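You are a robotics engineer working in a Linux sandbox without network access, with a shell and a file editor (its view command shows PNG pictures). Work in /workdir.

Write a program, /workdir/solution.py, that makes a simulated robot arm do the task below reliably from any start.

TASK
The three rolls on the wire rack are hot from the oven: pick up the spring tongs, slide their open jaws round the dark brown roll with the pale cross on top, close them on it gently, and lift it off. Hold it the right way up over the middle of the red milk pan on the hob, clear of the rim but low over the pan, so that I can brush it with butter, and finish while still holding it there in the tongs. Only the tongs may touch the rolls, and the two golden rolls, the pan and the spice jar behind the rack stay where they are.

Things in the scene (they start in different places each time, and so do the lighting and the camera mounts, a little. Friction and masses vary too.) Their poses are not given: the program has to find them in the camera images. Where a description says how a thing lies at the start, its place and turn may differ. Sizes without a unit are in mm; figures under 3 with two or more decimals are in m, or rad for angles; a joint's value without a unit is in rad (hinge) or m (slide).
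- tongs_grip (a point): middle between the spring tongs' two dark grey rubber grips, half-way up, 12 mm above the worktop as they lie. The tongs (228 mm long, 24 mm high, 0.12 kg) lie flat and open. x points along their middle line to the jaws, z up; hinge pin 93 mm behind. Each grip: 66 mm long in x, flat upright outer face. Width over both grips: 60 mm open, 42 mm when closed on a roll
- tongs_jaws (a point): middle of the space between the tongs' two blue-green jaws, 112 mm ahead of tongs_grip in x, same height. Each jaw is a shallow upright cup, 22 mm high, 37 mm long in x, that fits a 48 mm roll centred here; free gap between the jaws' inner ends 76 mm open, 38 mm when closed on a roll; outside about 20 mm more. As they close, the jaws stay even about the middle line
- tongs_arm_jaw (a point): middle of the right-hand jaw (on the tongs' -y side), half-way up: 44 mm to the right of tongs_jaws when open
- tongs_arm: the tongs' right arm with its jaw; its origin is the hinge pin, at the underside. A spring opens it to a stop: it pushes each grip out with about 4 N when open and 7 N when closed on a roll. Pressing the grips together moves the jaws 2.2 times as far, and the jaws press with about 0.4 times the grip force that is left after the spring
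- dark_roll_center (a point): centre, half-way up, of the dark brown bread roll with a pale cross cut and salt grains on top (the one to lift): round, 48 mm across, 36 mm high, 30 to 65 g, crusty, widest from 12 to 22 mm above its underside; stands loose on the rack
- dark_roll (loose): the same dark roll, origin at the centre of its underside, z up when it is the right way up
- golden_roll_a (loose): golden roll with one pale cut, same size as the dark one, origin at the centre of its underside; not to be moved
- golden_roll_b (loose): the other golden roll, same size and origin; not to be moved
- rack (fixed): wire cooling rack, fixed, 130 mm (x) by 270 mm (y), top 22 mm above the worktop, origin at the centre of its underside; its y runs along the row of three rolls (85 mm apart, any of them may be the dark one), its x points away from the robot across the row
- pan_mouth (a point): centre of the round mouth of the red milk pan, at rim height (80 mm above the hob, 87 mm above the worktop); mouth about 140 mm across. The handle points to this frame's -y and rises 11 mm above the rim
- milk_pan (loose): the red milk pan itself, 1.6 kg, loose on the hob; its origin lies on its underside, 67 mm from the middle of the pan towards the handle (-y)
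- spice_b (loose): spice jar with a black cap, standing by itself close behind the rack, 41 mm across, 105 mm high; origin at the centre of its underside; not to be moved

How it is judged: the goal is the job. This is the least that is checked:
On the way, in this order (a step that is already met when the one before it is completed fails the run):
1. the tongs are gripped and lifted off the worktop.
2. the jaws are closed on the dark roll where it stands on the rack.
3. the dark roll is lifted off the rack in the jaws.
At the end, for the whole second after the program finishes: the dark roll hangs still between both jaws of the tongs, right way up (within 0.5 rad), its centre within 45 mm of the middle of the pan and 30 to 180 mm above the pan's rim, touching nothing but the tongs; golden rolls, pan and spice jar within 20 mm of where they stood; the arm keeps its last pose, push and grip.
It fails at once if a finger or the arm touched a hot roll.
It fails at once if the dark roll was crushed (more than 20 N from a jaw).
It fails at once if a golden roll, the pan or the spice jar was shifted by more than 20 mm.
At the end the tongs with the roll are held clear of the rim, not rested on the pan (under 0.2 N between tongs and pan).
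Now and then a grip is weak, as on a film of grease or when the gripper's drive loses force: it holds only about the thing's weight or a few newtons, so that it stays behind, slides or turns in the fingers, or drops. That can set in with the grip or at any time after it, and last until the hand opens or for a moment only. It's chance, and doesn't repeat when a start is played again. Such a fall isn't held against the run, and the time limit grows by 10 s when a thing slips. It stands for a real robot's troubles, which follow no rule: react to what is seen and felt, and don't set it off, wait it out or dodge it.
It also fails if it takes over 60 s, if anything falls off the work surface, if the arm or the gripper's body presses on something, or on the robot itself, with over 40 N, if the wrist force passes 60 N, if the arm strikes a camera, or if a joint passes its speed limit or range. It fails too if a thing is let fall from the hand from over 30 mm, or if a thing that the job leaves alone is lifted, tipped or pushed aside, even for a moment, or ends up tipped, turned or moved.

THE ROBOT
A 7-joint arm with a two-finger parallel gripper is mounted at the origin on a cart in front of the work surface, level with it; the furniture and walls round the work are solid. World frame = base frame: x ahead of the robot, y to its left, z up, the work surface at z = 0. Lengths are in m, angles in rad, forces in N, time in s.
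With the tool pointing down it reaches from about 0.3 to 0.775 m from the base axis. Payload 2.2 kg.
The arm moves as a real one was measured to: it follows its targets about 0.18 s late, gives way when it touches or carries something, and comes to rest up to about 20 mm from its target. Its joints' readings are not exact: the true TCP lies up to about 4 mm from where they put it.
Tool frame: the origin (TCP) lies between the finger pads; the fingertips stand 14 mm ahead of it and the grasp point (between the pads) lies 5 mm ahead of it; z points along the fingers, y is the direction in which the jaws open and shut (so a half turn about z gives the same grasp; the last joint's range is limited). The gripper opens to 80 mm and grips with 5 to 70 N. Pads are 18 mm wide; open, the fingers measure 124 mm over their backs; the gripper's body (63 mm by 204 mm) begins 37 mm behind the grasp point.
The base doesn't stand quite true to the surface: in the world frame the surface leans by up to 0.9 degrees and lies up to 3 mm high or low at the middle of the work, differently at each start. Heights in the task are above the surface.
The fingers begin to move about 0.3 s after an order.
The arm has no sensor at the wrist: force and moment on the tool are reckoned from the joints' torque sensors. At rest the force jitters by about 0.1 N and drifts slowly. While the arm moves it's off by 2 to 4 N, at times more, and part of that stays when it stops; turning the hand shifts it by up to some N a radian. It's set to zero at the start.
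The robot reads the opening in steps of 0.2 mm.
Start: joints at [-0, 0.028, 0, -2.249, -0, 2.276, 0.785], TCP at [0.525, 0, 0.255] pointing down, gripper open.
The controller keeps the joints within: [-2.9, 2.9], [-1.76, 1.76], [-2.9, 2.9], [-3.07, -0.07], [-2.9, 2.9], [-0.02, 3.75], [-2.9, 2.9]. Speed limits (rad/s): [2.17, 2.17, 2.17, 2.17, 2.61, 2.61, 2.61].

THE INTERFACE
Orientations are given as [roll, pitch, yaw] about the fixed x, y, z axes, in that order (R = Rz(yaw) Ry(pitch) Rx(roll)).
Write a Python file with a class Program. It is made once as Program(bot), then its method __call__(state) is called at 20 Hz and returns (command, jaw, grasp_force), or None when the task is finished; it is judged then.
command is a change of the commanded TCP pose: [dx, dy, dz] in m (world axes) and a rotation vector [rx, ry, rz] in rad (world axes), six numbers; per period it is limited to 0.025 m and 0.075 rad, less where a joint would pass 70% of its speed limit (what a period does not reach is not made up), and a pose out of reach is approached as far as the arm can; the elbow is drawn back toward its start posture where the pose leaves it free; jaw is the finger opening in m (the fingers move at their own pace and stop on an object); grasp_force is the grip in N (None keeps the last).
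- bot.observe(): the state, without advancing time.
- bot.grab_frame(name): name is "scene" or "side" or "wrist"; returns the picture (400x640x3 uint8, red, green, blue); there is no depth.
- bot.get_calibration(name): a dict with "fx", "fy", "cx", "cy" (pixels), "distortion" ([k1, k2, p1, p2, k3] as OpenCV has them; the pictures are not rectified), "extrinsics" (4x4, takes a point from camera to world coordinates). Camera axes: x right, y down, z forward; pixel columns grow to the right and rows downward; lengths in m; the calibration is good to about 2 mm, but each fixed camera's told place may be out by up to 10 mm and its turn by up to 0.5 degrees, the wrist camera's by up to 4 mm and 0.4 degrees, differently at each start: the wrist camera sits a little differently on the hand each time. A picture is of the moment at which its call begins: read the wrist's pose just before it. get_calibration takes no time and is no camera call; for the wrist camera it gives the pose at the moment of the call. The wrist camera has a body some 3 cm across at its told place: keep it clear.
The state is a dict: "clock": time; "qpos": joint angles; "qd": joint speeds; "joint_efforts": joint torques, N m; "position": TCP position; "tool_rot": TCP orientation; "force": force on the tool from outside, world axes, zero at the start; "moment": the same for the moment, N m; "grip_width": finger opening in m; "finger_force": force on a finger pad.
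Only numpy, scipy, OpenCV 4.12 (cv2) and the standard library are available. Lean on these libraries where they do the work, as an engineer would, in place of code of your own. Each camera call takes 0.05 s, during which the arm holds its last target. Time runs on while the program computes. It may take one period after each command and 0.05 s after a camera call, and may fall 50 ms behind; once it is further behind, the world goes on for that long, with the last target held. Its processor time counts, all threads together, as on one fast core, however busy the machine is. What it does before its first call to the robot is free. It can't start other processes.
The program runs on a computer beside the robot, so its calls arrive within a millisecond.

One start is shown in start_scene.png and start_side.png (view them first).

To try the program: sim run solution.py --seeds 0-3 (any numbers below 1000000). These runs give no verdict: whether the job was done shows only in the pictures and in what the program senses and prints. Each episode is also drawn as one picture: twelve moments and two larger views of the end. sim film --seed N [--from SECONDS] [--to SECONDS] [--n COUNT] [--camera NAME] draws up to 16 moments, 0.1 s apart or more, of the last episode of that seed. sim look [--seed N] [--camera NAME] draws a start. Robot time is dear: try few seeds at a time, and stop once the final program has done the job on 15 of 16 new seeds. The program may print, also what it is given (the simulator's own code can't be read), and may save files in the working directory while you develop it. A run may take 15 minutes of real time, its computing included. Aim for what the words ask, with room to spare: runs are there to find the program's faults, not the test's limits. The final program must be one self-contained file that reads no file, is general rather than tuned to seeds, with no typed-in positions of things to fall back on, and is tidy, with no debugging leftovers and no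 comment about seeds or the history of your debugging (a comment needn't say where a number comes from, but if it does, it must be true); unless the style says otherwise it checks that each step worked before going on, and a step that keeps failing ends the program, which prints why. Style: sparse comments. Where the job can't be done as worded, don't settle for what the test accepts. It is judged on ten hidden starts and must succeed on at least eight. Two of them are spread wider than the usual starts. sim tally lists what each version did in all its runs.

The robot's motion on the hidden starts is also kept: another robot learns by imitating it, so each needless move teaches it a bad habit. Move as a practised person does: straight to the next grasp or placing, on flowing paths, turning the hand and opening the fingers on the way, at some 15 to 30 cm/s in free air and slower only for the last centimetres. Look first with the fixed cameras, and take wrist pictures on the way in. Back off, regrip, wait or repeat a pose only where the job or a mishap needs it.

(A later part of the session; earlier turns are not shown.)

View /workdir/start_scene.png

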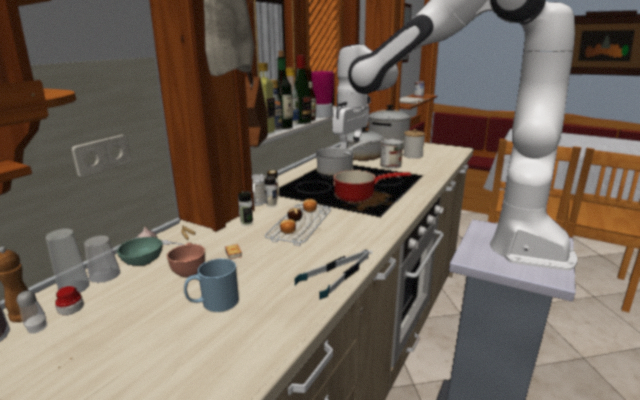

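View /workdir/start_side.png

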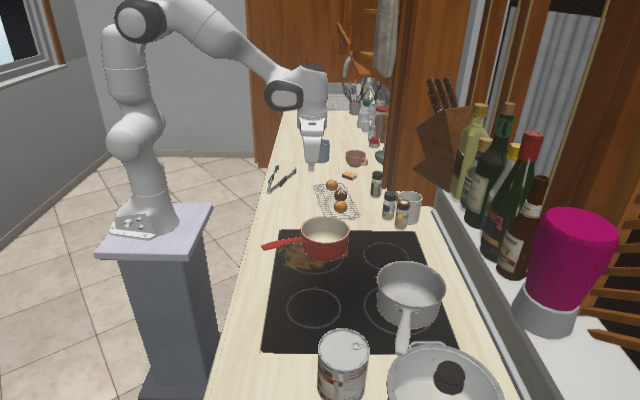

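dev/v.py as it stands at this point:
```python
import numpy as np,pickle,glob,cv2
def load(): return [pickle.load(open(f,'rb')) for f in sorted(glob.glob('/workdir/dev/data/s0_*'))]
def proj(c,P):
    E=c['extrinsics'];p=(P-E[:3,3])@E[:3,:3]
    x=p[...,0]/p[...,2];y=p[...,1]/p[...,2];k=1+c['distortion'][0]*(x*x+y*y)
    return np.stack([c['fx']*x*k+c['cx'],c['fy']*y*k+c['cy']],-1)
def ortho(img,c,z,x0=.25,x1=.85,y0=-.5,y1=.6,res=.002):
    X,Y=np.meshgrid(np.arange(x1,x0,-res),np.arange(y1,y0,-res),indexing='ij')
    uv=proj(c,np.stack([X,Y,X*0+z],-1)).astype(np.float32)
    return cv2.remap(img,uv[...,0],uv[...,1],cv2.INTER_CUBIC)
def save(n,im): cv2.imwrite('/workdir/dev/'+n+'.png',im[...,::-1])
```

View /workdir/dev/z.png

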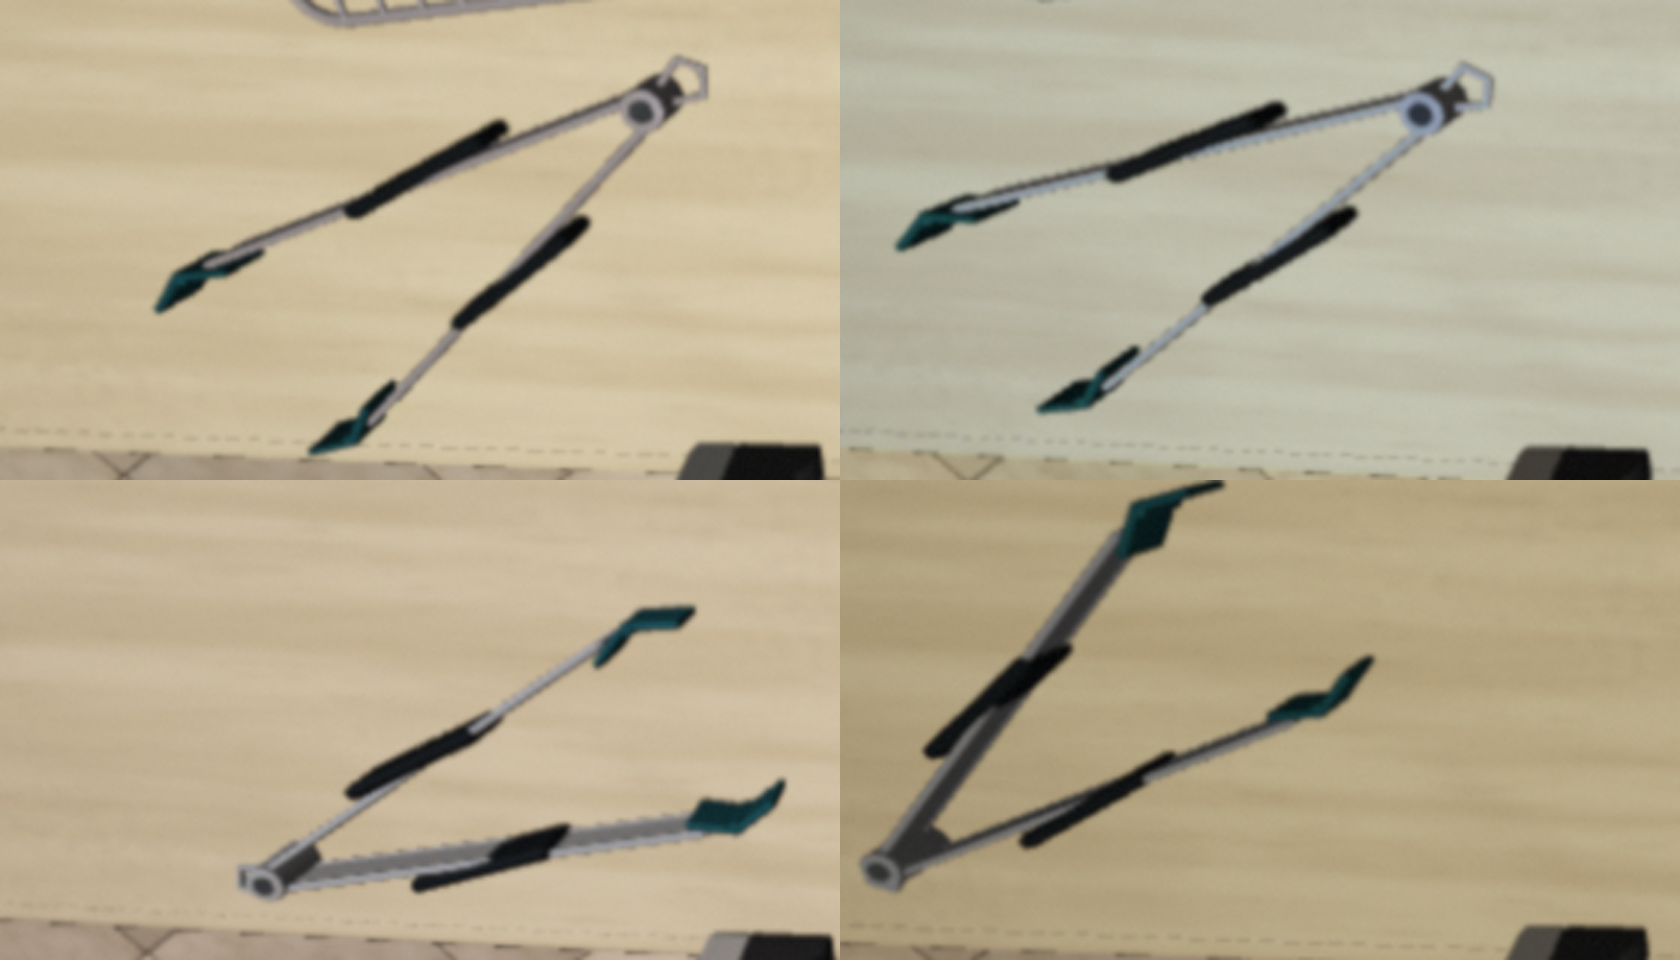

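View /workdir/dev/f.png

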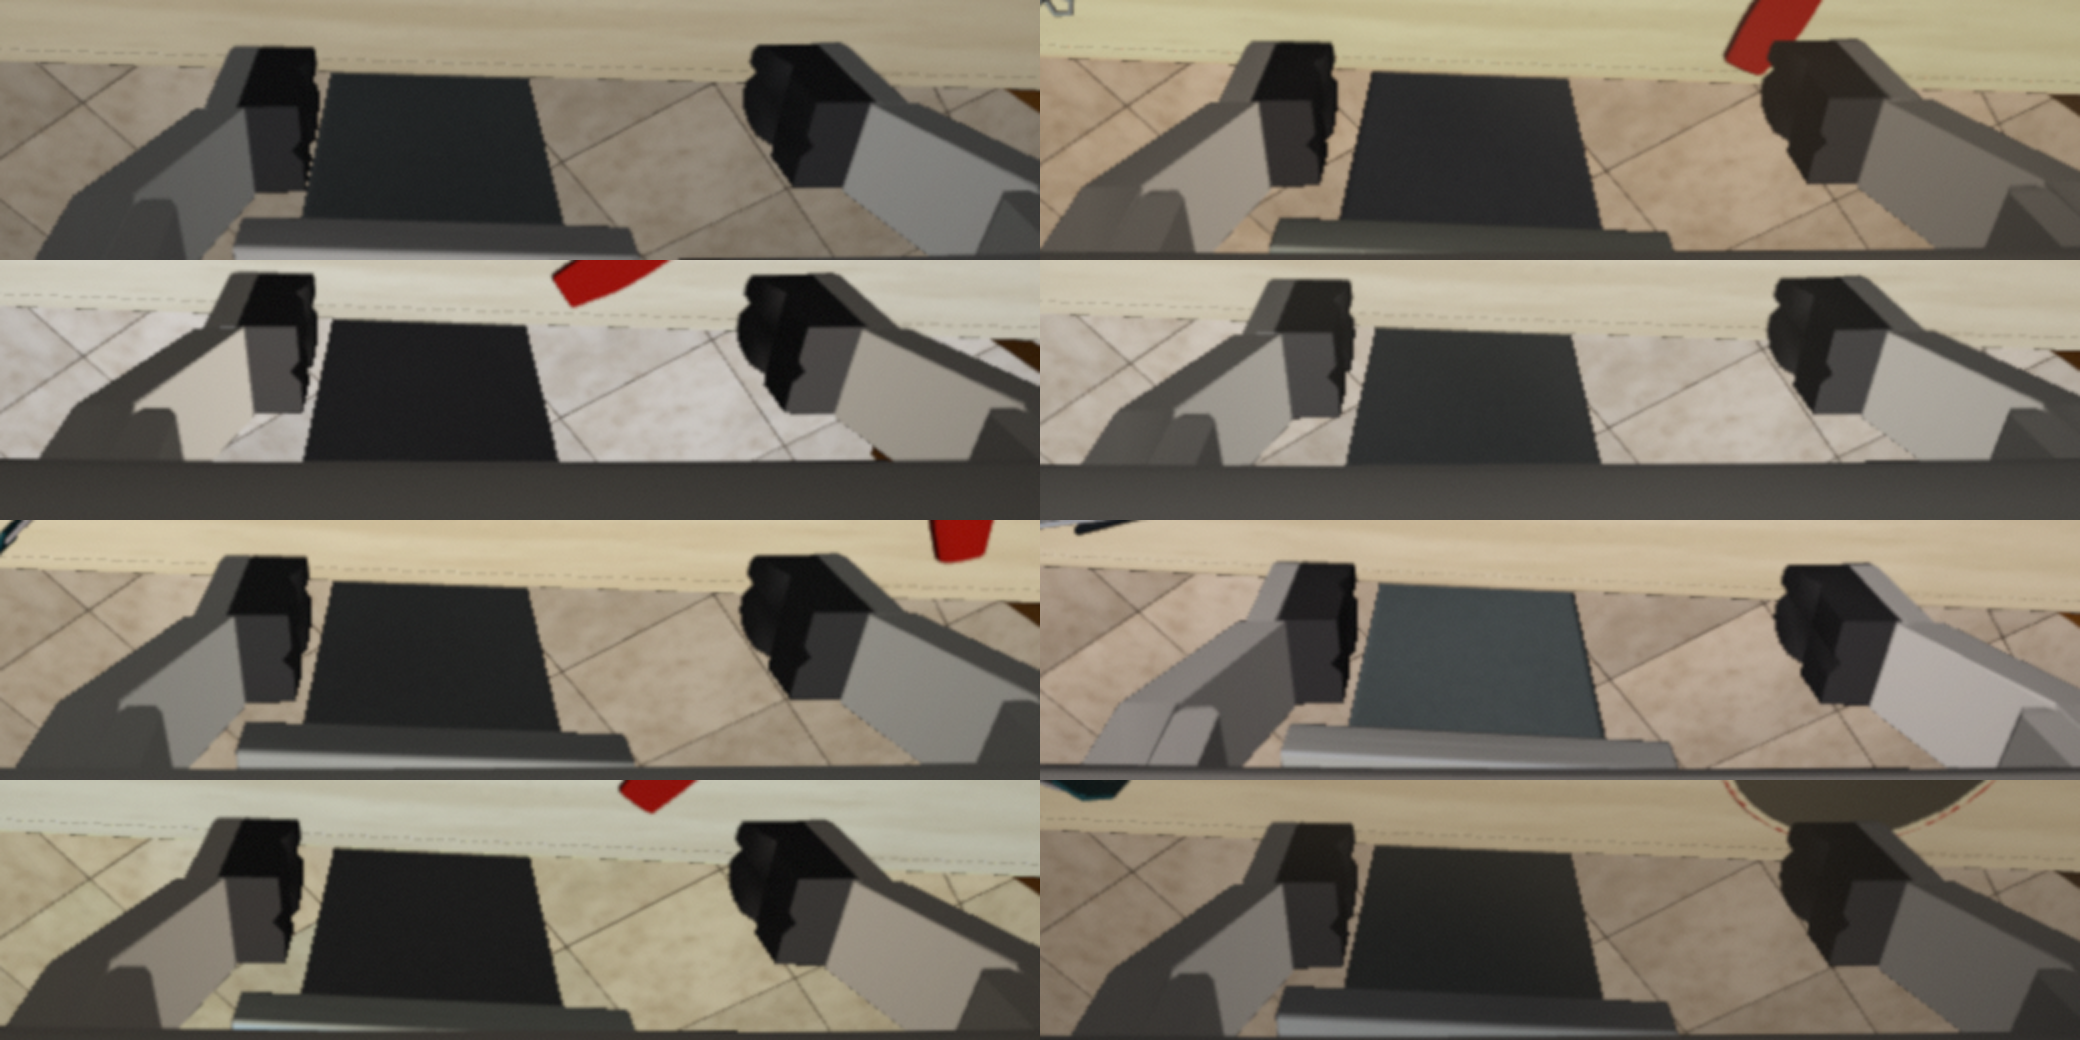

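```bash
cd /workdir/dev; cat >> v.py <<'E'
def back(c,uv,z):
    K=np.array([[c['fx'],0,c['cx']],[0,c['fy'],c['cy']],[0,0,1]])
    n=cv2.undistortPoints(np.array(uv,float).reshape(-1,1,2),K,c['distortion']).reshape(-1,2)
    E=c['extrinsics'];d=np.c_[n,np.ones(len(n))]@E[:3,:3].T
    return E[:3,3]+d*((z-E[2,3])/d[:,2])[:,None]
up=lambda a,k:cv2.resize(a,None,fx=k,fy=k,interpolation=cv2.INTER_CUBIC)
E
python3 -c "
from v import *
D=load();np.set_printoptions(precision=4,suppress=True)
P=back(D[12]['wrist'][1],np.array([[263,886],[640,617],[740,828]])/3-[0,160-140]-.33,.023);print(P)
m=(P[1]+P[2])/2-P[0];print(np.linalg.norm(m),np.arctan2(m[1],m[0]),P[0]+m/np.linalg.norm(m)*.093,np.linalg.norm(P[1]-P[2]))
c=D[12]['wrist'][1];st=D[12]['state']
from scipy.spatial.transform import Rotation as R
r=R.from_euler('xyz',st['tool_rot']).as_matrix();print(r.T@c['extrinsics'][:3,:3],r.T@(c['extrinsics'][:3,3]-st['position']))
print(back(c,[[265,82],[181,74],[90,56]],.042))
"
```

```text
[[0.3859 0.3108 0.023 ]
 [0.5002 0.1425 0.023 ]
 [0.4134 0.1146 0.023 ]]
0.19558035039785066 -1.199642621526802 [0.4196 0.2241 0.023 ] 0.09117329962725682
[[ 0.001  -0.9397 -0.342 ]
 [ 1.      0.0007  0.0009]
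 [-0.0006 -0.342   0.9397]] [ 0.0748 -0.0195 -0.0783]
[[0.6038 0.0754 0.042 ]
 [0.6106 0.15   0.042 ]
 [0.6256 0.2279 0.042 ]]
```

```bash
cd /workdir; cat > dev/exp1.py <<'E'
import numpy as np, pickle
from scipy.spatial.transform import Rotation as R
class Program:
    def __init__(s,bot):
        s.bot=bot;s.g=s.run();s.log=[];s.fr=[];s.jaw=.08;s.F=20;s.p=np.array([.525,0,.255]);s.yaw=0
    def __call__(s,st):
        s.st=st;s.log.append((st,s.p.copy(),s.yaw,s.jaw,s.F))
        try: return next(s.g)
        except StopIteration:
            pickle.dump((s.log,s.fr),open('/workdir/dev/data/exp1.pkl','wb'));return None
    def snap(s,tag,n='wrist'):
        st=s.bot.observe();c=s.bot.get_calibration(n);s.fr.append((tag,s.bot.grab_frame(n),c,st))
    def mv(s,p,yaw,T,snaps=()):
        p0=s.p.copy();y0=s.yaw;n=int(T*20)
        for i in range(1,n+1):
            u=i/n;u=u**3*(10-15*u+6*u*u)
            q=p0+(np.array(p)-p0)*u;y=y0+(yaw-y0)*u
            c=np.r_[q-s.p,0,0,y-s.yaw];s.p=q;s.yaw=y
            yield c,s.jaw,s.F
            if i in snaps:s.snap('mv')
    def wait(s,T):
        for i in range(int(T*20)): yield np.zeros(6),s.jaw,s.F
    def servo(s,p,T):
        for i in range(int(T*20)):
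            d=.12*(np.array(p)-s.st['position']);s.p=s.p+d
            yield np.r_[d,0,0,0],s.jaw,s.F
    def run(s):
        g=np.array([.4196,.2241,0]);y=-1.2;d=np.array([np.cos(y),np.sin(y),0]);Z=np.array([0,0,1.])
        s.snap('start')
        yield from s.mv(g+.16*Z+.02*d,y,1.8,(15,25));yield from s.wait(.6);s.snap('hi')
        yield from s.mv(g+.10*Z+[.07,.03,0]+.04*d,y,.8);yield from s.wait(.4);s.snap('side')
        yield from s.mv(g+.10*Z-.14*d,y,1.);yield from s.wait(.4);s.snap('hinge')
        yield from s.mv(g+.07*Z+.09*d,y,1.2);yield from s.wait(.4);s.snap('jaws')
        yield from s.mv(g+.07*Z+.008*d,y,.8);yield from s.wait(.4);s.snap('above')
        t=g+.021*Z+.008*d
        yield from s.mv(t+.006*Z,y,.8);yield from s.wait(.4);yield from s.servo(t,1.5);s.snap('at')
        s.jaw=.057;yield from s.wait(1);s.snap('grip')
        yield from s.mv(s.p+.1*Z,y,1);yield from s.wait(.4);s.snap('lift')
        yield from s.mv([.46,.075,.10],0,1.5);yield from s.wait(.4);s.snap('turned')
        t=np.array([.5,.075,.046])
        yield from s.mv(t+[-.04,0,.003],0,.8);yield from s.wait(.3);yield from s.servo(t+[-.04,0,0],1);s.snap('pre');s.snap('pre','side');s.snap('pre','scene')
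        yield from s.mv(s.p+[.04,0,0],0,.8);yield from s.wait(.3);yield from s.servo(t,1);s.snap('round')
        s.jaw=.03;yield from s.wait(1.2);s.snap('closed')
        yield from s.mv(s.p+.1*Z,0,1);yield from s.wait(1);s.snap('up');s.snap('up','side');s.snap('up','scene')
E
sim run dev/exp1.py --seeds 12; cd dev; python3 -c "
from v import *
import matplotlib
" ; python3 -c "
from v import *
np.set_printoptions(precision=1,suppress=True,linewidth=200)
L,F=pickle.load(open('data/exp1.pkl','rb'))
from scipy.spatial.transform import Rotation as R
for st,p,y,j,f in L[::3]:
  e=(R.from_euler('xyz',st['tool_rot'])*R.from_euler('xyz',[np.pi,0,y]).inv()).as_rotvec()
  print('%.2f'%st['clock'],p*1e3,(st['position']-p)*1e3,e*1e3,st['force'],j,'%.1f %.1f'%(st['grip_width']*1e3,st['finger_force']))
ims=[cv2.putText(f[1].copy(),f[0],(5,20),0,.7,(255,0,0),2) for f in F]
while len(ims)%3:ims.append(ims[0]*0)
save('e',np.vstack([np.hstack(ims[i:i+3]) for i in range(0,len(ims),3)]))
"
```

View /workdir/dev/e.png

```text
seed 12: ran (24.66 s, 0.16 s of it while the program computed)
  peaks (forces smoothed over 0.04 s; joint_speed as a share of its limit): {'wrist_N': 1.93, 'joint_speed': 0.7}
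seed 12 drawn, picture: /workdir/pics/film_17_12.png
1 run
0.00 [525.   0. 255.] [-0.8  0.  -2.3] [ 0.   4.1 -0. ] [0. 0. 0.] 0.08 80.6 0.0
0.20 [524.5   1.  254.5] [-0.3 -1.  -1.8] [0.  4.1 6.1] [-0. -0. -0.] 0.08 80.6 0.0
0.35 [521.5   7.3 251.6] [ 2.5 -7.3  0.9] [ 0.1  4.6 42.5] [-0.2 -0.1  0.1] 0.08 80.6 0.0
0.50 [514.8  21.3 245.2] [  7.3 -18.5   5. ] [ 0.4  8.7 98.9] [-0.1 -1.7  0.2] 0.08 80.1 0.0
0.65 [504.4  43.1 235.1] [ 13.5 -28.5   8.6] [  0.8  10.9 155.2] [-2.3 -1.7  0.2] 0.08 79.9 0.0
0.80 [491.   71.2 222.1] [ 19.1 -34.5  10.8] [  1.2  12.6 203.5] [-1.8 -1.3  1.3] 0.08 79.9 0.0
1.00 [475.9 102.7 207.5] [ 18.9 -30.4   8.8] [  1.2  15.2 214.7] [-2.2  0.2 -0.8] 0.08 79.9 0.0
1.15 [460.9 134.2 192.9] [ 21.3 -36.4  11.9] [  1.4  14.4 237.1] [-2.9  0.7 -0. ] 0.08 79.9 0.0
1.30 [447.4 162.3 179.9] [ 18.1 -33.3  12.8] [  1.5  12.6 223.5] [-1.6  1.9  0.4] 0.08 79.9 0.0
1.50 [437.  184.2 169.8] [  7.5 -17.2   8. ] [  2.6  12.4 151.9] [-1.2  2.  -2.7] 0.08 79.9 0.0
1.65 [430.3 198.2 163.4] [  5.4 -15.5   6.6] [  4.   13.5 124.1] [-1.3 -0.1  0.5] 0.08 79.9 0.0
1.80 [427.3 204.4 160.5] [ 2.2 -9.2  2.9] [ 4.7 14.8 73.3] [-2.5  0.4 -0.9] 0.08 79.9 0.0
1.95 [426.8 205.5 160. ] [-1.2 -2.1 -0.8] [ 4.7 16.5 32.9] [-1.6  1.   0.2] 0.08 79.9 0.0
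2.10 [426.8 205.5 160. ] [-2.4  0.3 -2.1] [ 4.7 17.3 17.6] [-1.1  1.1  0.4] 0.08 79.9 0.0
2.25 [426.8 205.5 160. ] [-2.2 -0.2 -2.1] [ 4.5 17.1 13.9] [-1.5  1.6  0.4] 0.08 79.9 0.0
2.40 [426.8 205.5 160. ] [-1.9 -0.7 -2.1] [ 4.  16.9 12.8] [-2.1  1.7  0.7] 0.08 79.9 0.0
2.55 [426.8 205.5 160. ] [-1.9 -0.7 -2.2] [ 3.5 16.7 12.9] [-2.1  1.8  0.6] 0.08 79.9 0.0
2.75 [430.6 206.  157.1] [-5.7 -1.2  0.7] [ 3.  16.4 13.3] [-2.2  1.7  0.5] 0.08 79.9 0.0
2.90 [448.1 208.6 143.5] [-22.2  -4.1  13.3] [ 4.3 13.4 11.8] [-2.2  2.   1.5] 0.08 79.9 0.0
3.05 [474.4 212.5 123. ] [-40.7  -8.   26.6] [6.6 6.7 9.3] [-2.7  0.8  1.2] 0.08 79.9 0.0
3.20 [496.1 215.6 106.2] [-41.9  -8.9  28.4] [7.8 3.6 4.6] [-2.8  1.2  1.4] 0.08 79.9 0.0
3.35 [503.9 216.8 100.1] [-26.4  -6.9  14.1] [ 7.4  8.  -3.6] [-3.1  1.5  1.7] 0.08 79.9 0.0
3.50 [504.1 216.8 100. ] [-12.4  -4.5  -1.9] [ 6.1 15.1 -9.6] [-2.8  2.6  0.6] 0.08 79.9 0.0
3.65 [504.1 216.8 100. ] [-8.1 -2.7 -6.8] [ 5.2 16.9 -9.8] [-2.5  3.2  0.9] 0.08 79.9 0.0
3.80 [504.1 216.8 100. ] [-7.  -1.3 -5.9] [ 5.3 13.8 -7.7] [-2.5  2.6 -0.3] 0.08 79.9 0.0
4.00 [500.5 220.5 100. ] [-3.1 -4.5 -5.7] [ 4.4 12.6 -6.6] [-2.6  2.6 -0.8] 0.08 79.9 0.0
4.15 [482.  239.3 100. ] [ 14.3 -20.9  -5.7] [ 3.9 12.4 -1.5] [-1.7  1.2 -0.8] 0.08 79.9 0.0
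4.30 [449.1 272.9 100. ] [ 38.9 -39.7  -6.7] [ 2.5 14.8  6.9] [ 1.5  0.6 -1.1] 0.08 79.9 0.0
4.45 [411.8 310.9 100. ] [ 50.8 -44.5 -10.3] [ 1.1 19.   6.8] [-0.4  0.5  0.7] 0.08 79.9 0.0
4.60 [382.9 340.3 100. ] [ 40.9 -30.9 -11.9] [ 0.1 21.5  9.4] [-2.9  2.2 -0.5] 0.08 79.9 0.0
4.75 [370.  353.4 100. ] [ 17.6  -9.1 -10.8] [-1.4 22.  13.2] [-0.8  4.3 -0.3] 0.08 79.9 0.0
4.90 [368.9 354.6 100. ] [-0.1  5.4 -9.4] [-2.6 21.6 15.3] [-2.9  1.5 -0.4] 0.08 79.9 0.0
5.05 [368.9 354.6 100. ] [-2.   5.9 -8.9] [-3.3 21.  13.8] [-1.8  1.3  0.6] 0.08 79.9 0.0
5.20 [368.9 354.6 100. ] [ 0.   3.7 -9. ] [-4.6 19.9  8.9] [-2.5  1.9  0.5] 0.08 79.9 0.0
5.40 [369.3 353.5  99.8] [ 0.5  3.8 -8.9] [-5.1 19.4  6.6] [-2.8  2.4  0.5] 0.08 79.9 0.0
5.55 [374.2 340.8  98.1] [-3.9 15.6 -7.4] [-5.5 18.9  4.8] [-2.8  2.8  0.7] 0.08 79.9 0.0
5.70 [386.4 309.6  93.7] [-12.8  38.9  -4.9] [-8.2 15.9 -6.9] [-2.7  4.5 -0.3] 0.08 79.9 0.0
5.85 [404.1 264.1  87.3] [-20.2  60.1  -2.8] [-11.8  12.1 -10.1] [-2.3  4.3  0.5] 0.08 79.9 0.0
6.00 [423.3 214.5  80.4] [-19.7  65.   -2.1] [-15.7   9.3  -8.6] [-1.7  5.1  0.5] 0.08 79.9 0.0
6.15 [439.5 172.9  74.6] [-14.3  52.6  -2.7] [-16.7   9.5 -10.4] [-1.6  2.9  1. ] 0.08 79.9 0.0
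6.30 [449.3 147.8  71.1] [-7.9 29.6 -2.8] [-16.3   9.9 -12.7] [-1.3  1.5 -1.1] 0.08 79.9 0.0
6.45 [452.2 140.4  70. ] [-1.9  7.1 -3. ] [-15.7   9.9 -13.9] [ 0.9  0.9 -0.6] 0.08 79.9 0.0
6.60 [452.2 140.2  70. ] [ 0.6 -2.  -3.2] [-15.1   9.8 -13.2] [-0.8  0.9 -0.3] 0.08 79.9 0.0
6.75 [452.2 140.2  70. ] [ 0.5 -1.7 -3.3] [-14.9   9.8 -12.3] [-0.8  1.5  0.1] 0.08 79.9 0.0
6.90 [452.2 140.2  70. ] [ 0.5 -1.7 -3.3] [-14.9   9.8 -12.3] [-0.7  1.5  0.1] 0.08 79.9 0.0
7.10 [450.8 143.9  70. ] [ 2.  -5.4 -3.3] [-14.8   9.8 -12.1] [-0.6  1.4  0.2] 0.08 79.9 0.0
7.25 [444.  161.2  70. ] [  7.9 -20.5  -3.3] [-14.1  10.   -7.7] [-0.3 -0.3  0.7] 0.08 79.9 0.0
7.40 [433.9 187.3  70. ] [ 13.8 -34.7  -3.6] [-12.7  10.4  10.2] [-0.4 -1.6  0.8] 0.08 79.9 0.0
7.55 [425.6 208.7  70. ] [ 12.6 -31.   -3.6] [-10.6  10.7  16.3] [-0.5 -0.6 -0.2] 0.08 79.9 0.0
7.70 [422.6 216.5  70. ] [  4.  -12.3  -3.6] [-8.7 11.1 19.6] [-1.1  0.8  0.2] 0.08 79.9 0.0
7.85 [422.5 216.6  70. ] [-2.2  0.1 -3.6] [-8.1 11.3 21.5] [-1.3  1.2  0.4] 0.08 79.9 0.0
8.00 [422.5 216.6  70. ] [-2.4  0.6 -3.6] [-8.1 11.2 20.9] [-0.7  0.   0.4] 0.08 79.9 0.0
8.15 [422.5 216.6  70. ] [-2.4  0.6 -3.6] [-8.1 11.2 21. ] [-0.8  0.1  0.4] 0.08 79.9 0.0
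8.35 [422.5 216.6  67.9] [-2.4  0.6 -1.5] [-8.1 11.2 21. ] [-0.8  0.1  0.3] 0.08 79.9 0.0
8.50 [422.5 216.6  58.2] [-2.3  0.7  8. ] [-7.7 10.4 21. ] [-0.7  0.4  0.5] 0.08 79.9 0.0
8.65 [422.5 216.6  43.5] [-2.5  0.6 18. ] [-6.1  7.8 21. ] [-1.1  1.9  2.1] 0.08 79.9 0.0
8.80 [422.5 216.6  31.5] [-4.3 -0.3 17.6] [-5.2  7.  20.8] [-1.   2.3  1.9] 0.08 79.9 0.0
8.95 [422.5 216.6  27.1] [-7.5 -2.1  7.2] [-5.8  8.9 20.4] [-2.3  3.1  1.6] 0.08 79.9 0.0
9.10 [422.5 216.6  27. ] [-9.1 -3.  -1.6] [-6.9 11.6 20.2] [-1.8  3.1  3.2] 0.08 79.9 0.0
9.25 [422.5 216.6  27. ] [-8.3 -2.6 -2.9] [-6.8 11.4 20.1] [-1.6  2.3  3.6] 0.08 79.9 0.0
9.40 [422.5 216.6  27. ] [-7.3 -2.1 -2.4] [-5.9  9.6 20.1] [-2.   2.2  3. ] 0.08 79.9 0.0
9.55 [425.1 217.4  25.7] [-9.5 -2.7 -0.9] [-5.6  9.  20. ] [-2.1  1.7  2.7] 0.08 79.9 0.0
9.70 [427.5 218.1  24.3] [-10.5  -3.    0.9] [-4.8  6.9 19.6] [-2.5  1.9  2.4] 0.08 79.9 0.0
9.85 [429.2 218.5  22.8] [-10.2  -2.8   2.1] [-4.1  5.  19. ] [-2.8  1.7  2.5] 0.08 79.9 0.0
10.00 [430.2 218.8  21.5] [-9.4 -2.4  1.7] [-4.3  4.8 18.5] [-3.   2.1  2.6] 0.08 79.9 0.0
10.15 [430.6 218.8  20.9] [-8.6 -2.1  0.6] [-4.9  5.6 18.1] [-2.5  2.1  1.9] 0.08 79.9 0.0
10.30 [430.7 218.8  20.9] [-8.  -1.9 -0.5] [-5.3  6.2 17.9] [-2.   2.4  1.6] 0.08 79.9 0.0
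10.45 [430.6 218.7  21.2] [-7.6 -1.8 -1.1] [-5.4  6.3 17.8] [-2.1  2.3  1.6] 0.08 79.9 0.0
10.60 [430.4 218.6  21.5] [-7.3 -1.7 -1.4] [-5.4  6.2 17.7] [-2.1  2.3  1.7] 0.08 79.9 0.0
10.75 [430.2 218.5  21.8] [-7.1 -1.6 -1.7] [-5.4  6.2 17.7] [-2.1  2.2  1.7] 0.08 79.9 0.0
10.90 [430.  218.4  22.1] [-6.9 -1.5 -2. ] [-5.4  6.2 17.6] [-2.2  2.1  1.7] 0.08 79.9 0.0
11.10 [430.  218.4  22.1] [-6.9 -1.5 -2. ] [-5.4  6.2 17.6] [-2.2  2.1  1.6] 0.057 79.9 0.0
11.25 [430.  218.4  22.1] [-6.9 -1.5 -2. ] [-5.4  6.2 17.6] [-2.3  2.   1.7] 0.057 79.9 0.0
11.40 [430.  218.4  22.1] [-6.9 -1.5 -2. ] [-5.4  6.2 17.6] [-2.3  2.1  1.7] 0.057 69.2 0.0
11.55 [430.  218.4  22.1] [-6.9 -1.5 -2. ] [-5.4  6.2 17.5] [-2.2  2.1  1.7] 0.057 57.9 0.0
11.70 [430.  218.4  22.1] [-6.9 -1.6 -2. ] [-5.5  6.1 17.5] [-2.2  2.1  1.7] 0.057 57.0 0.0
11.85 [430.  218.4  22.1] [-6.9 -1.6 -2. ] [-5.5  6.1 17.5] [-2.2  2.1  1.8] 0.057 57.0 0.0
12.05 [430.  218.4  22.2] [-6.9 -1.6 -2.1] [-5.5  6.1 17.5] [-2.2  2.1  1.7] 0.057 57.0 0.0
12.20 [430.  218.4  27.9] [-6.8 -1.6 -7.8] [-5.5  6.1 17.4] [-2.2  2.2  1.6] 0.057 57.0 0.0
12.35 [430.  218.4  45.6] [ -6.   -1.2 -24.9] [-4.6  4.4 17.4] [-2.3  2.1  0.7] 0.057 57.0 0.0
12.50 [430.  218.4  72.1] [ -3.    0.3 -43.9] [-1.7 -1.8 17.4] [-1.8  2.5 -1.7] 0.057 57.0 0.0
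12.65 [430.  218.4  98.6] [  1.2   2.3 -49.1] [-2.5 -1.7 17.3] [-2.5  3.7 -2.7] 0.057 57.0 0.0
12.80 [430.  218.4 116.3] [  5.7   4.4 -37. ] [-2.8 -3.  17. ] [-2.2  3.3 -1.3] 0.057 57.0 0.0
12.95 [430.  218.4 122. ] [  7.2   5.  -17.7] [-1.9 -6.3 16.8] [-1.6  3.4 -1. ] 0.057 57.0 0.0
13.10 [430.  218.4 122.1] [ 5.8  4.2 -6.6] [-0.8 -8.9 16.7] [-2.3  4.2 -0.4] 0.057 57.0 0.0
13.25 [430.  218.4 122.1] [ 3.8  3.1 -6.6] [-1.9 -6.8 16.7] [-2.2  4.4 -0.1] 0.057 57.0 0.0
13.40 [430.  218.4 122.1] [ 2.5  2.5 -7.6] [-3.1 -4.4 16.7] [-2.   4.7  0.2] 0.057 57.0 0.0
13.60 [430.2 217.2 121.9] [ 2.2  3.7 -7.4] [-3.2 -4.2  6.4] [-2.1  4.8  0.2] 0.057 57.0 0.0
13.75 [431.7 210.1 120.8] [ 0.5 10.6 -6.5] [ -3.3  -4.  -52.8] [-2.   5.   0.4] 0.057 57.0 0.0
13.90 [434.9 195.  118.5] [-2.5 22.2 -5.1] [  -4.6   -1.6 -141.2] [-2.6  5.8  1.4] 0.057 57.0 0.0
14.05 [439.5 172.9 115.1] [-4.3 30.6 -3.9] [  -8.1    4.1 -218.5] [-2.7  5.1  1.1] 0.057 57.0 0.0
14.20 [445.  146.7 111.1] [-4.3 33.3 -2.9] [ -11.5   10.5 -271.3] [-2.9  3.4  0.5] 0.057 57.0 0.0
14.35 [450.5 120.5 107. ] [-3.6 31.3 -1.9] [ -10.5   11.9 -287.8] [-1.8  2.8  0.2] 0.057 57.0 0.0
14.50 [455.1  98.4 103.6] [-3.2 25.6 -1.1] [  -7.4   12.1 -263. ] [-3.4  0.9  1.1] 0.057 57.0 0.0
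14.65 [458.3  83.3 101.3] [-2.6 17.  -0.4] [  -4.    11.6 -203.5] [-1.4  2.9  0.3] 0.057 57.0 0.0
14.80 [459.7  76.2 100.2] [-1.7  7.7 -0.1] [  -1.2   10.7 -127.5] [-1.   0.9  0.4] 0.057 57.0 0.0
14.95 [460.  75. 100.] [-0.8  1.3 -0.4] [  0.1  10.  -63.1] [-2.4  0.7  0.6] 0.057 57.0 0.0
15.10 [460.  75. 100.] [-0.7  0.7 -0.7] [  0.3   9.9 -36.1] [-2.1  0.2  0.3] 0.057 57.0 0.0
15.25 [460.  75. 100.] [-0.9  1.8 -0.8] [  0.7   9.9 -29. ] [-2.7 -0.3 -0.3] 0.057 57.0 0.0
15.45 [460.   75.   99.9] [-0.9  1.9 -0.7] [  0.8   9.9 -26.7] [-2.5 -0.3 -0.2] 0.057 57.0 0.0
15.60 [460.   75.   94.7] [-0.8  1.9  4.4] [  0.8   9.7 -26.3] [-2.5 -0.  -0. ] 0.057 57.0 0.0
15.75 [460.   75.   80.4] [-0.9  1.9 16.2] [  1.5   7.6 -26.3] [-2.9 -0.3  1.1] 0.057 57.0 0.0
15.90 [460.  75.  63.] [-1.5  2.1 23.6] [  3.    4.9 -25.6] [-3.5  0.  -0.3] 0.057 57.0 0.0
16.05 [460.   75.   51.5] [-3.8  2.3 18. ] [  4.3   5.1 -23.8] [-3.6 -0.   0.9] 0.057 57.0 0.0
16.20 [460.  75.  49.] [-7.3  2.1  4.3] [  5.3   8.6 -23. ] [-2.3 -0.2  2.1] 0.057 57.0 0.0
16.35 [460.  75.  49.] [-9.   1.7 -3. ] [  5.4  11.8 -23.6] [-1.2 -0.1  2.1] 0.057 57.0 0.0
16.50 [460.  75.  49.] [-8.   1.7 -3. ] [  5.5  10.4 -24. ] [-1.7  0.3  2. ] 0.057 57.0 0.0
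16.65 [462.7  74.4  48.9] [-9.6  2.2 -2.3] [  5.7   8.4 -24.3] [-2.3  0.3  1.4] 0.057 57.0 0.0
16.80 [465.   73.8  48.6] [-10.1   2.5  -1.2] [  5.8   5.4 -25.2] [-2.1  0.5  1.4] 0.057 57.0 0.0
16.95 [466.6  73.4  48. ] [-9.5  2.3  0.3] [  5.9   1.7 -25.2] [-2.3  0.3  1.3] 0.057 57.0 0.0
17.10 [467.4  73.2  47.1] [-8.6  2.   1.2] [  5.8  -0.1 -24.9] [-2.6  0.3  0.7] 0.057 57.0 0.0
17.25 [467.7  73.2  46.4] [-8.   1.7  1. ] [  5.5   0.3 -24.7] [-2.9  0.3  0.5] 0.057 57.0 0.0
17.40 [467.8  73.2  46. ] [-7.6  1.5  0.3] [  5.2   1.5 -24.5] [-2.9  0.2  0.7] 0.057 57.0 0.0
17.70 [467.8  73.3  46. ] [-7.5  1.3 -0.5] [  4.7   2.4 -24.1] [-2.7 -0.2  1. ] 0.057 57.0 0.0
17.85 [471.9  73.3  46. ] [-11.4   1.4  -0.4] [  4.7   2.1 -23.8] [-3.  -0.1  0.8] 0.057 57.0 0.0
18.00 [483.1  73.3  46. ] [-19.7   1.5   0.1] [  5.1  -1.7 -23.4] [-3.7 -0.5  0.7] 0.057 57.0 0.0
18.15 [496.7  73.3  46. ] [-24.2   1.8   0.8] [  6.  -10.8 -22.6] [-4.   0.1 -0.4] 0.057 57.0 0.0
18.30 [505.8  73.3  46. ] [-20.7   1.9   1. ] [  5.4 -13.4 -21.9] [-4.2  1.4  0.6] 0.057 57.0 0.0
18.45 [507.7  73.3  46. ] [-11.6   2.1   0.5] [  4.4 -13.9 -21.3] [-3.8  0.   0.9] 0.057 57.0 0.0
18.60 [507.7  73.3  46. ] [-6.7  2.2 -0.9] [  4.  -13.7 -21.1] [-4.1 -0.2  0.7] 0.057 57.0 0.0
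18.75 [507.7  73.3  46. ] [-6.   2.3 -1.9] [  4.  -13.  -20.9] [-3.2 -0.2  1.1] 0.057 57.0 0.0
18.90 [507.1  73.1  46.7] [-5.4  2.4 -2.7] [  3.9 -12.8 -20.7] [-3.2 -0.2  1.3] 0.057 57.0 0.0
19.05 [506.5  72.9  47.4] [-4.8  2.5 -3.4] [  3.8 -12.8 -20.5] [-3.1 -0.2  1.3] 0.057 57.0 0.0
19.20 [505.9  72.8  48.1] [-4.2  2.5 -4.1] [  3.7 -12.8 -20.4] [-2.9  0.1  1.4] 0.057 57.0 0.0
19.35 [505.3  72.7  48.8] [-3.6  2.4 -4.8] [  3.5 -12.6 -20.2] [-2.9  0.4  1.3] 0.057 57.0 0.0
19.50 [504.7  72.7  49.5] [-3.   2.4 -5.6] [  3.4 -12.4 -20.1] [-2.8  0.5  1.3] 0.057 57.0 0.0
19.65 [504.1  72.7  50.3] [-2.5  2.3 -6.3] [  3.4 -12.1 -20. ] [-2.8  0.5  1.4] 0.057 57.0 0.0
19.85 [503.7  72.7  50.8] [-2.2  2.3 -6.8] [  3.3 -11.8 -19.9] [-2.6  0.5  1.3] 0.03 57.0 0.0
20.00 [503.7  72.7  50.8] [-2.2  2.3 -6.8] [  3.3 -11.7 -19.8] [-2.7  0.6  1.3] 0.03 57.0 0.0
20.15 [503.7  72.7  50.8] [-2.2  2.2 -6.8] [  3.2 -11.7 -19.8] [-2.6  0.6  1.3] 0.03 54.9 0.0
20.30 [503.7  72.7  50.8] [-2.2  2.2 -6.8] [  3.2 -11.7 -19.7] [-2.5  0.7  1.5] 0.03 41.3 0.0
20.45 [503.7  72.7  50.8] [-2.2  2.1 -6.8] [  3.1 -11.7 -19.6] [-2.4  0.8  1.4] 0.03 30.9 0.0
20.60 [503.7  72.7  50.8] [-2.2  2.  -6.8] [  3.1 -11.8 -19.5] [-2.4  1.   1.3] 0.03 30.0 0.0
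20.75 [503.7  72.7  50.8] [-2.2  2.  -6.8] [  3.1 -11.8 -19.5] [-2.4  1.1  1.2] 0.03 30.0 0.0
20.90 [503.7  72.7  50.8] [-2.2  1.9 -6.8] [  3.  -11.8 -19.4] [-2.3  1.   1.1] 0.03 30.0 0.0
21.10 [503.7  72.7  50.9] [-2.1  1.9 -7. ] [  3.  -11.8 -19.3] [-2.4  1.   1. ] 0.03 30.0 0.0
21.25 [503.7  72.7  56.6] [ -2.2   1.8 -12.6] [  2.9 -11.6 -19.3] [-2.4  1.   1.1] 0.03 30.0 0.0
21.40 [503.7  72.7  74.3] [ -2.3   1.8 -29.2] [  2.5  -9.8 -19.1] [-2.3  1.1 -0.2] 0.03 30.0 0.0
21.55 [503.7  72.7 100.8] [ -0.9   1.8 -45. ] [  1.1  -6.5 -18.9] [-1.9  0.1 -2.3] 0.03 30.0 0.0
21.70 [503.7  72.7 127.2] [  2.2   1.8 -47.7] [ -0.8  -5.  -18.7] [-2.2 -0.7  0.2] 0.03 30.0 0.0
21.85 [503.7  72.7 145. ] [  4.8   1.7 -35.4] [ -2.6  -6.5 -18.7] [-3.2  1.2 -0.9] 0.03 30.0 0.0
22.00 [503.7  72.7 150.6] [  5.8   1.7 -16.6] [ -3.8  -9.8 -18.5] [-2.6  1.4  0.2] 0.03 30.0 0.0
22.15 [503.7  72.7 150.8] [ 6.   1.8 -5.6] [ -4.  -12.5 -18.2] [-1.1  1.6 -0.3] 0.03 30.0 0.0
22.30 [503.7  72.7 150.8] [ 5.1  1.7 -5.5] [ -4.3 -11.  -18.1] [-1.4  1.7 -0.9] 0.03 30.0 0.0
22.45 [503.7  72.7 150.8] [ 3.8  1.6 -6.5] [ -4.7  -8.4 -18.1] [-1.   2.1 -0.4] 0.03 30.0 0.0
22.60 [503.7  72.7 150.8] [ 3.7  1.5 -6.6] [ -4.8  -8.1 -18. ] [-0.9  1.7 -0.5] 0.03 30.0 0.0
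22.75 [503.7  72.7 150.8] [ 3.7  1.5 -6.6] [ -4.8  -8.  -18. ] [-0.9  1.7 -0.5] 0.03 30.0 0.0
22.90 [503.7  72.7 150.8] [ 3.7  1.5 -6.6] [ -4.8  -8.1 -18. ] [-0.9  1.6 -0.5] 0.03 30.0 0.0
23.05 [503.7  72.7 150.8] [ 3.7  1.6 -6.6] [ -4.8  -8.  -17.9] [-1.   1.6 -0.5] 0.03 30.0 0.0
Traceback (most recent call last):
  File "<string>", line 3, in <module>
    import matplotlib
ModuleNotFoundError: No module named 'matplotlib'
```

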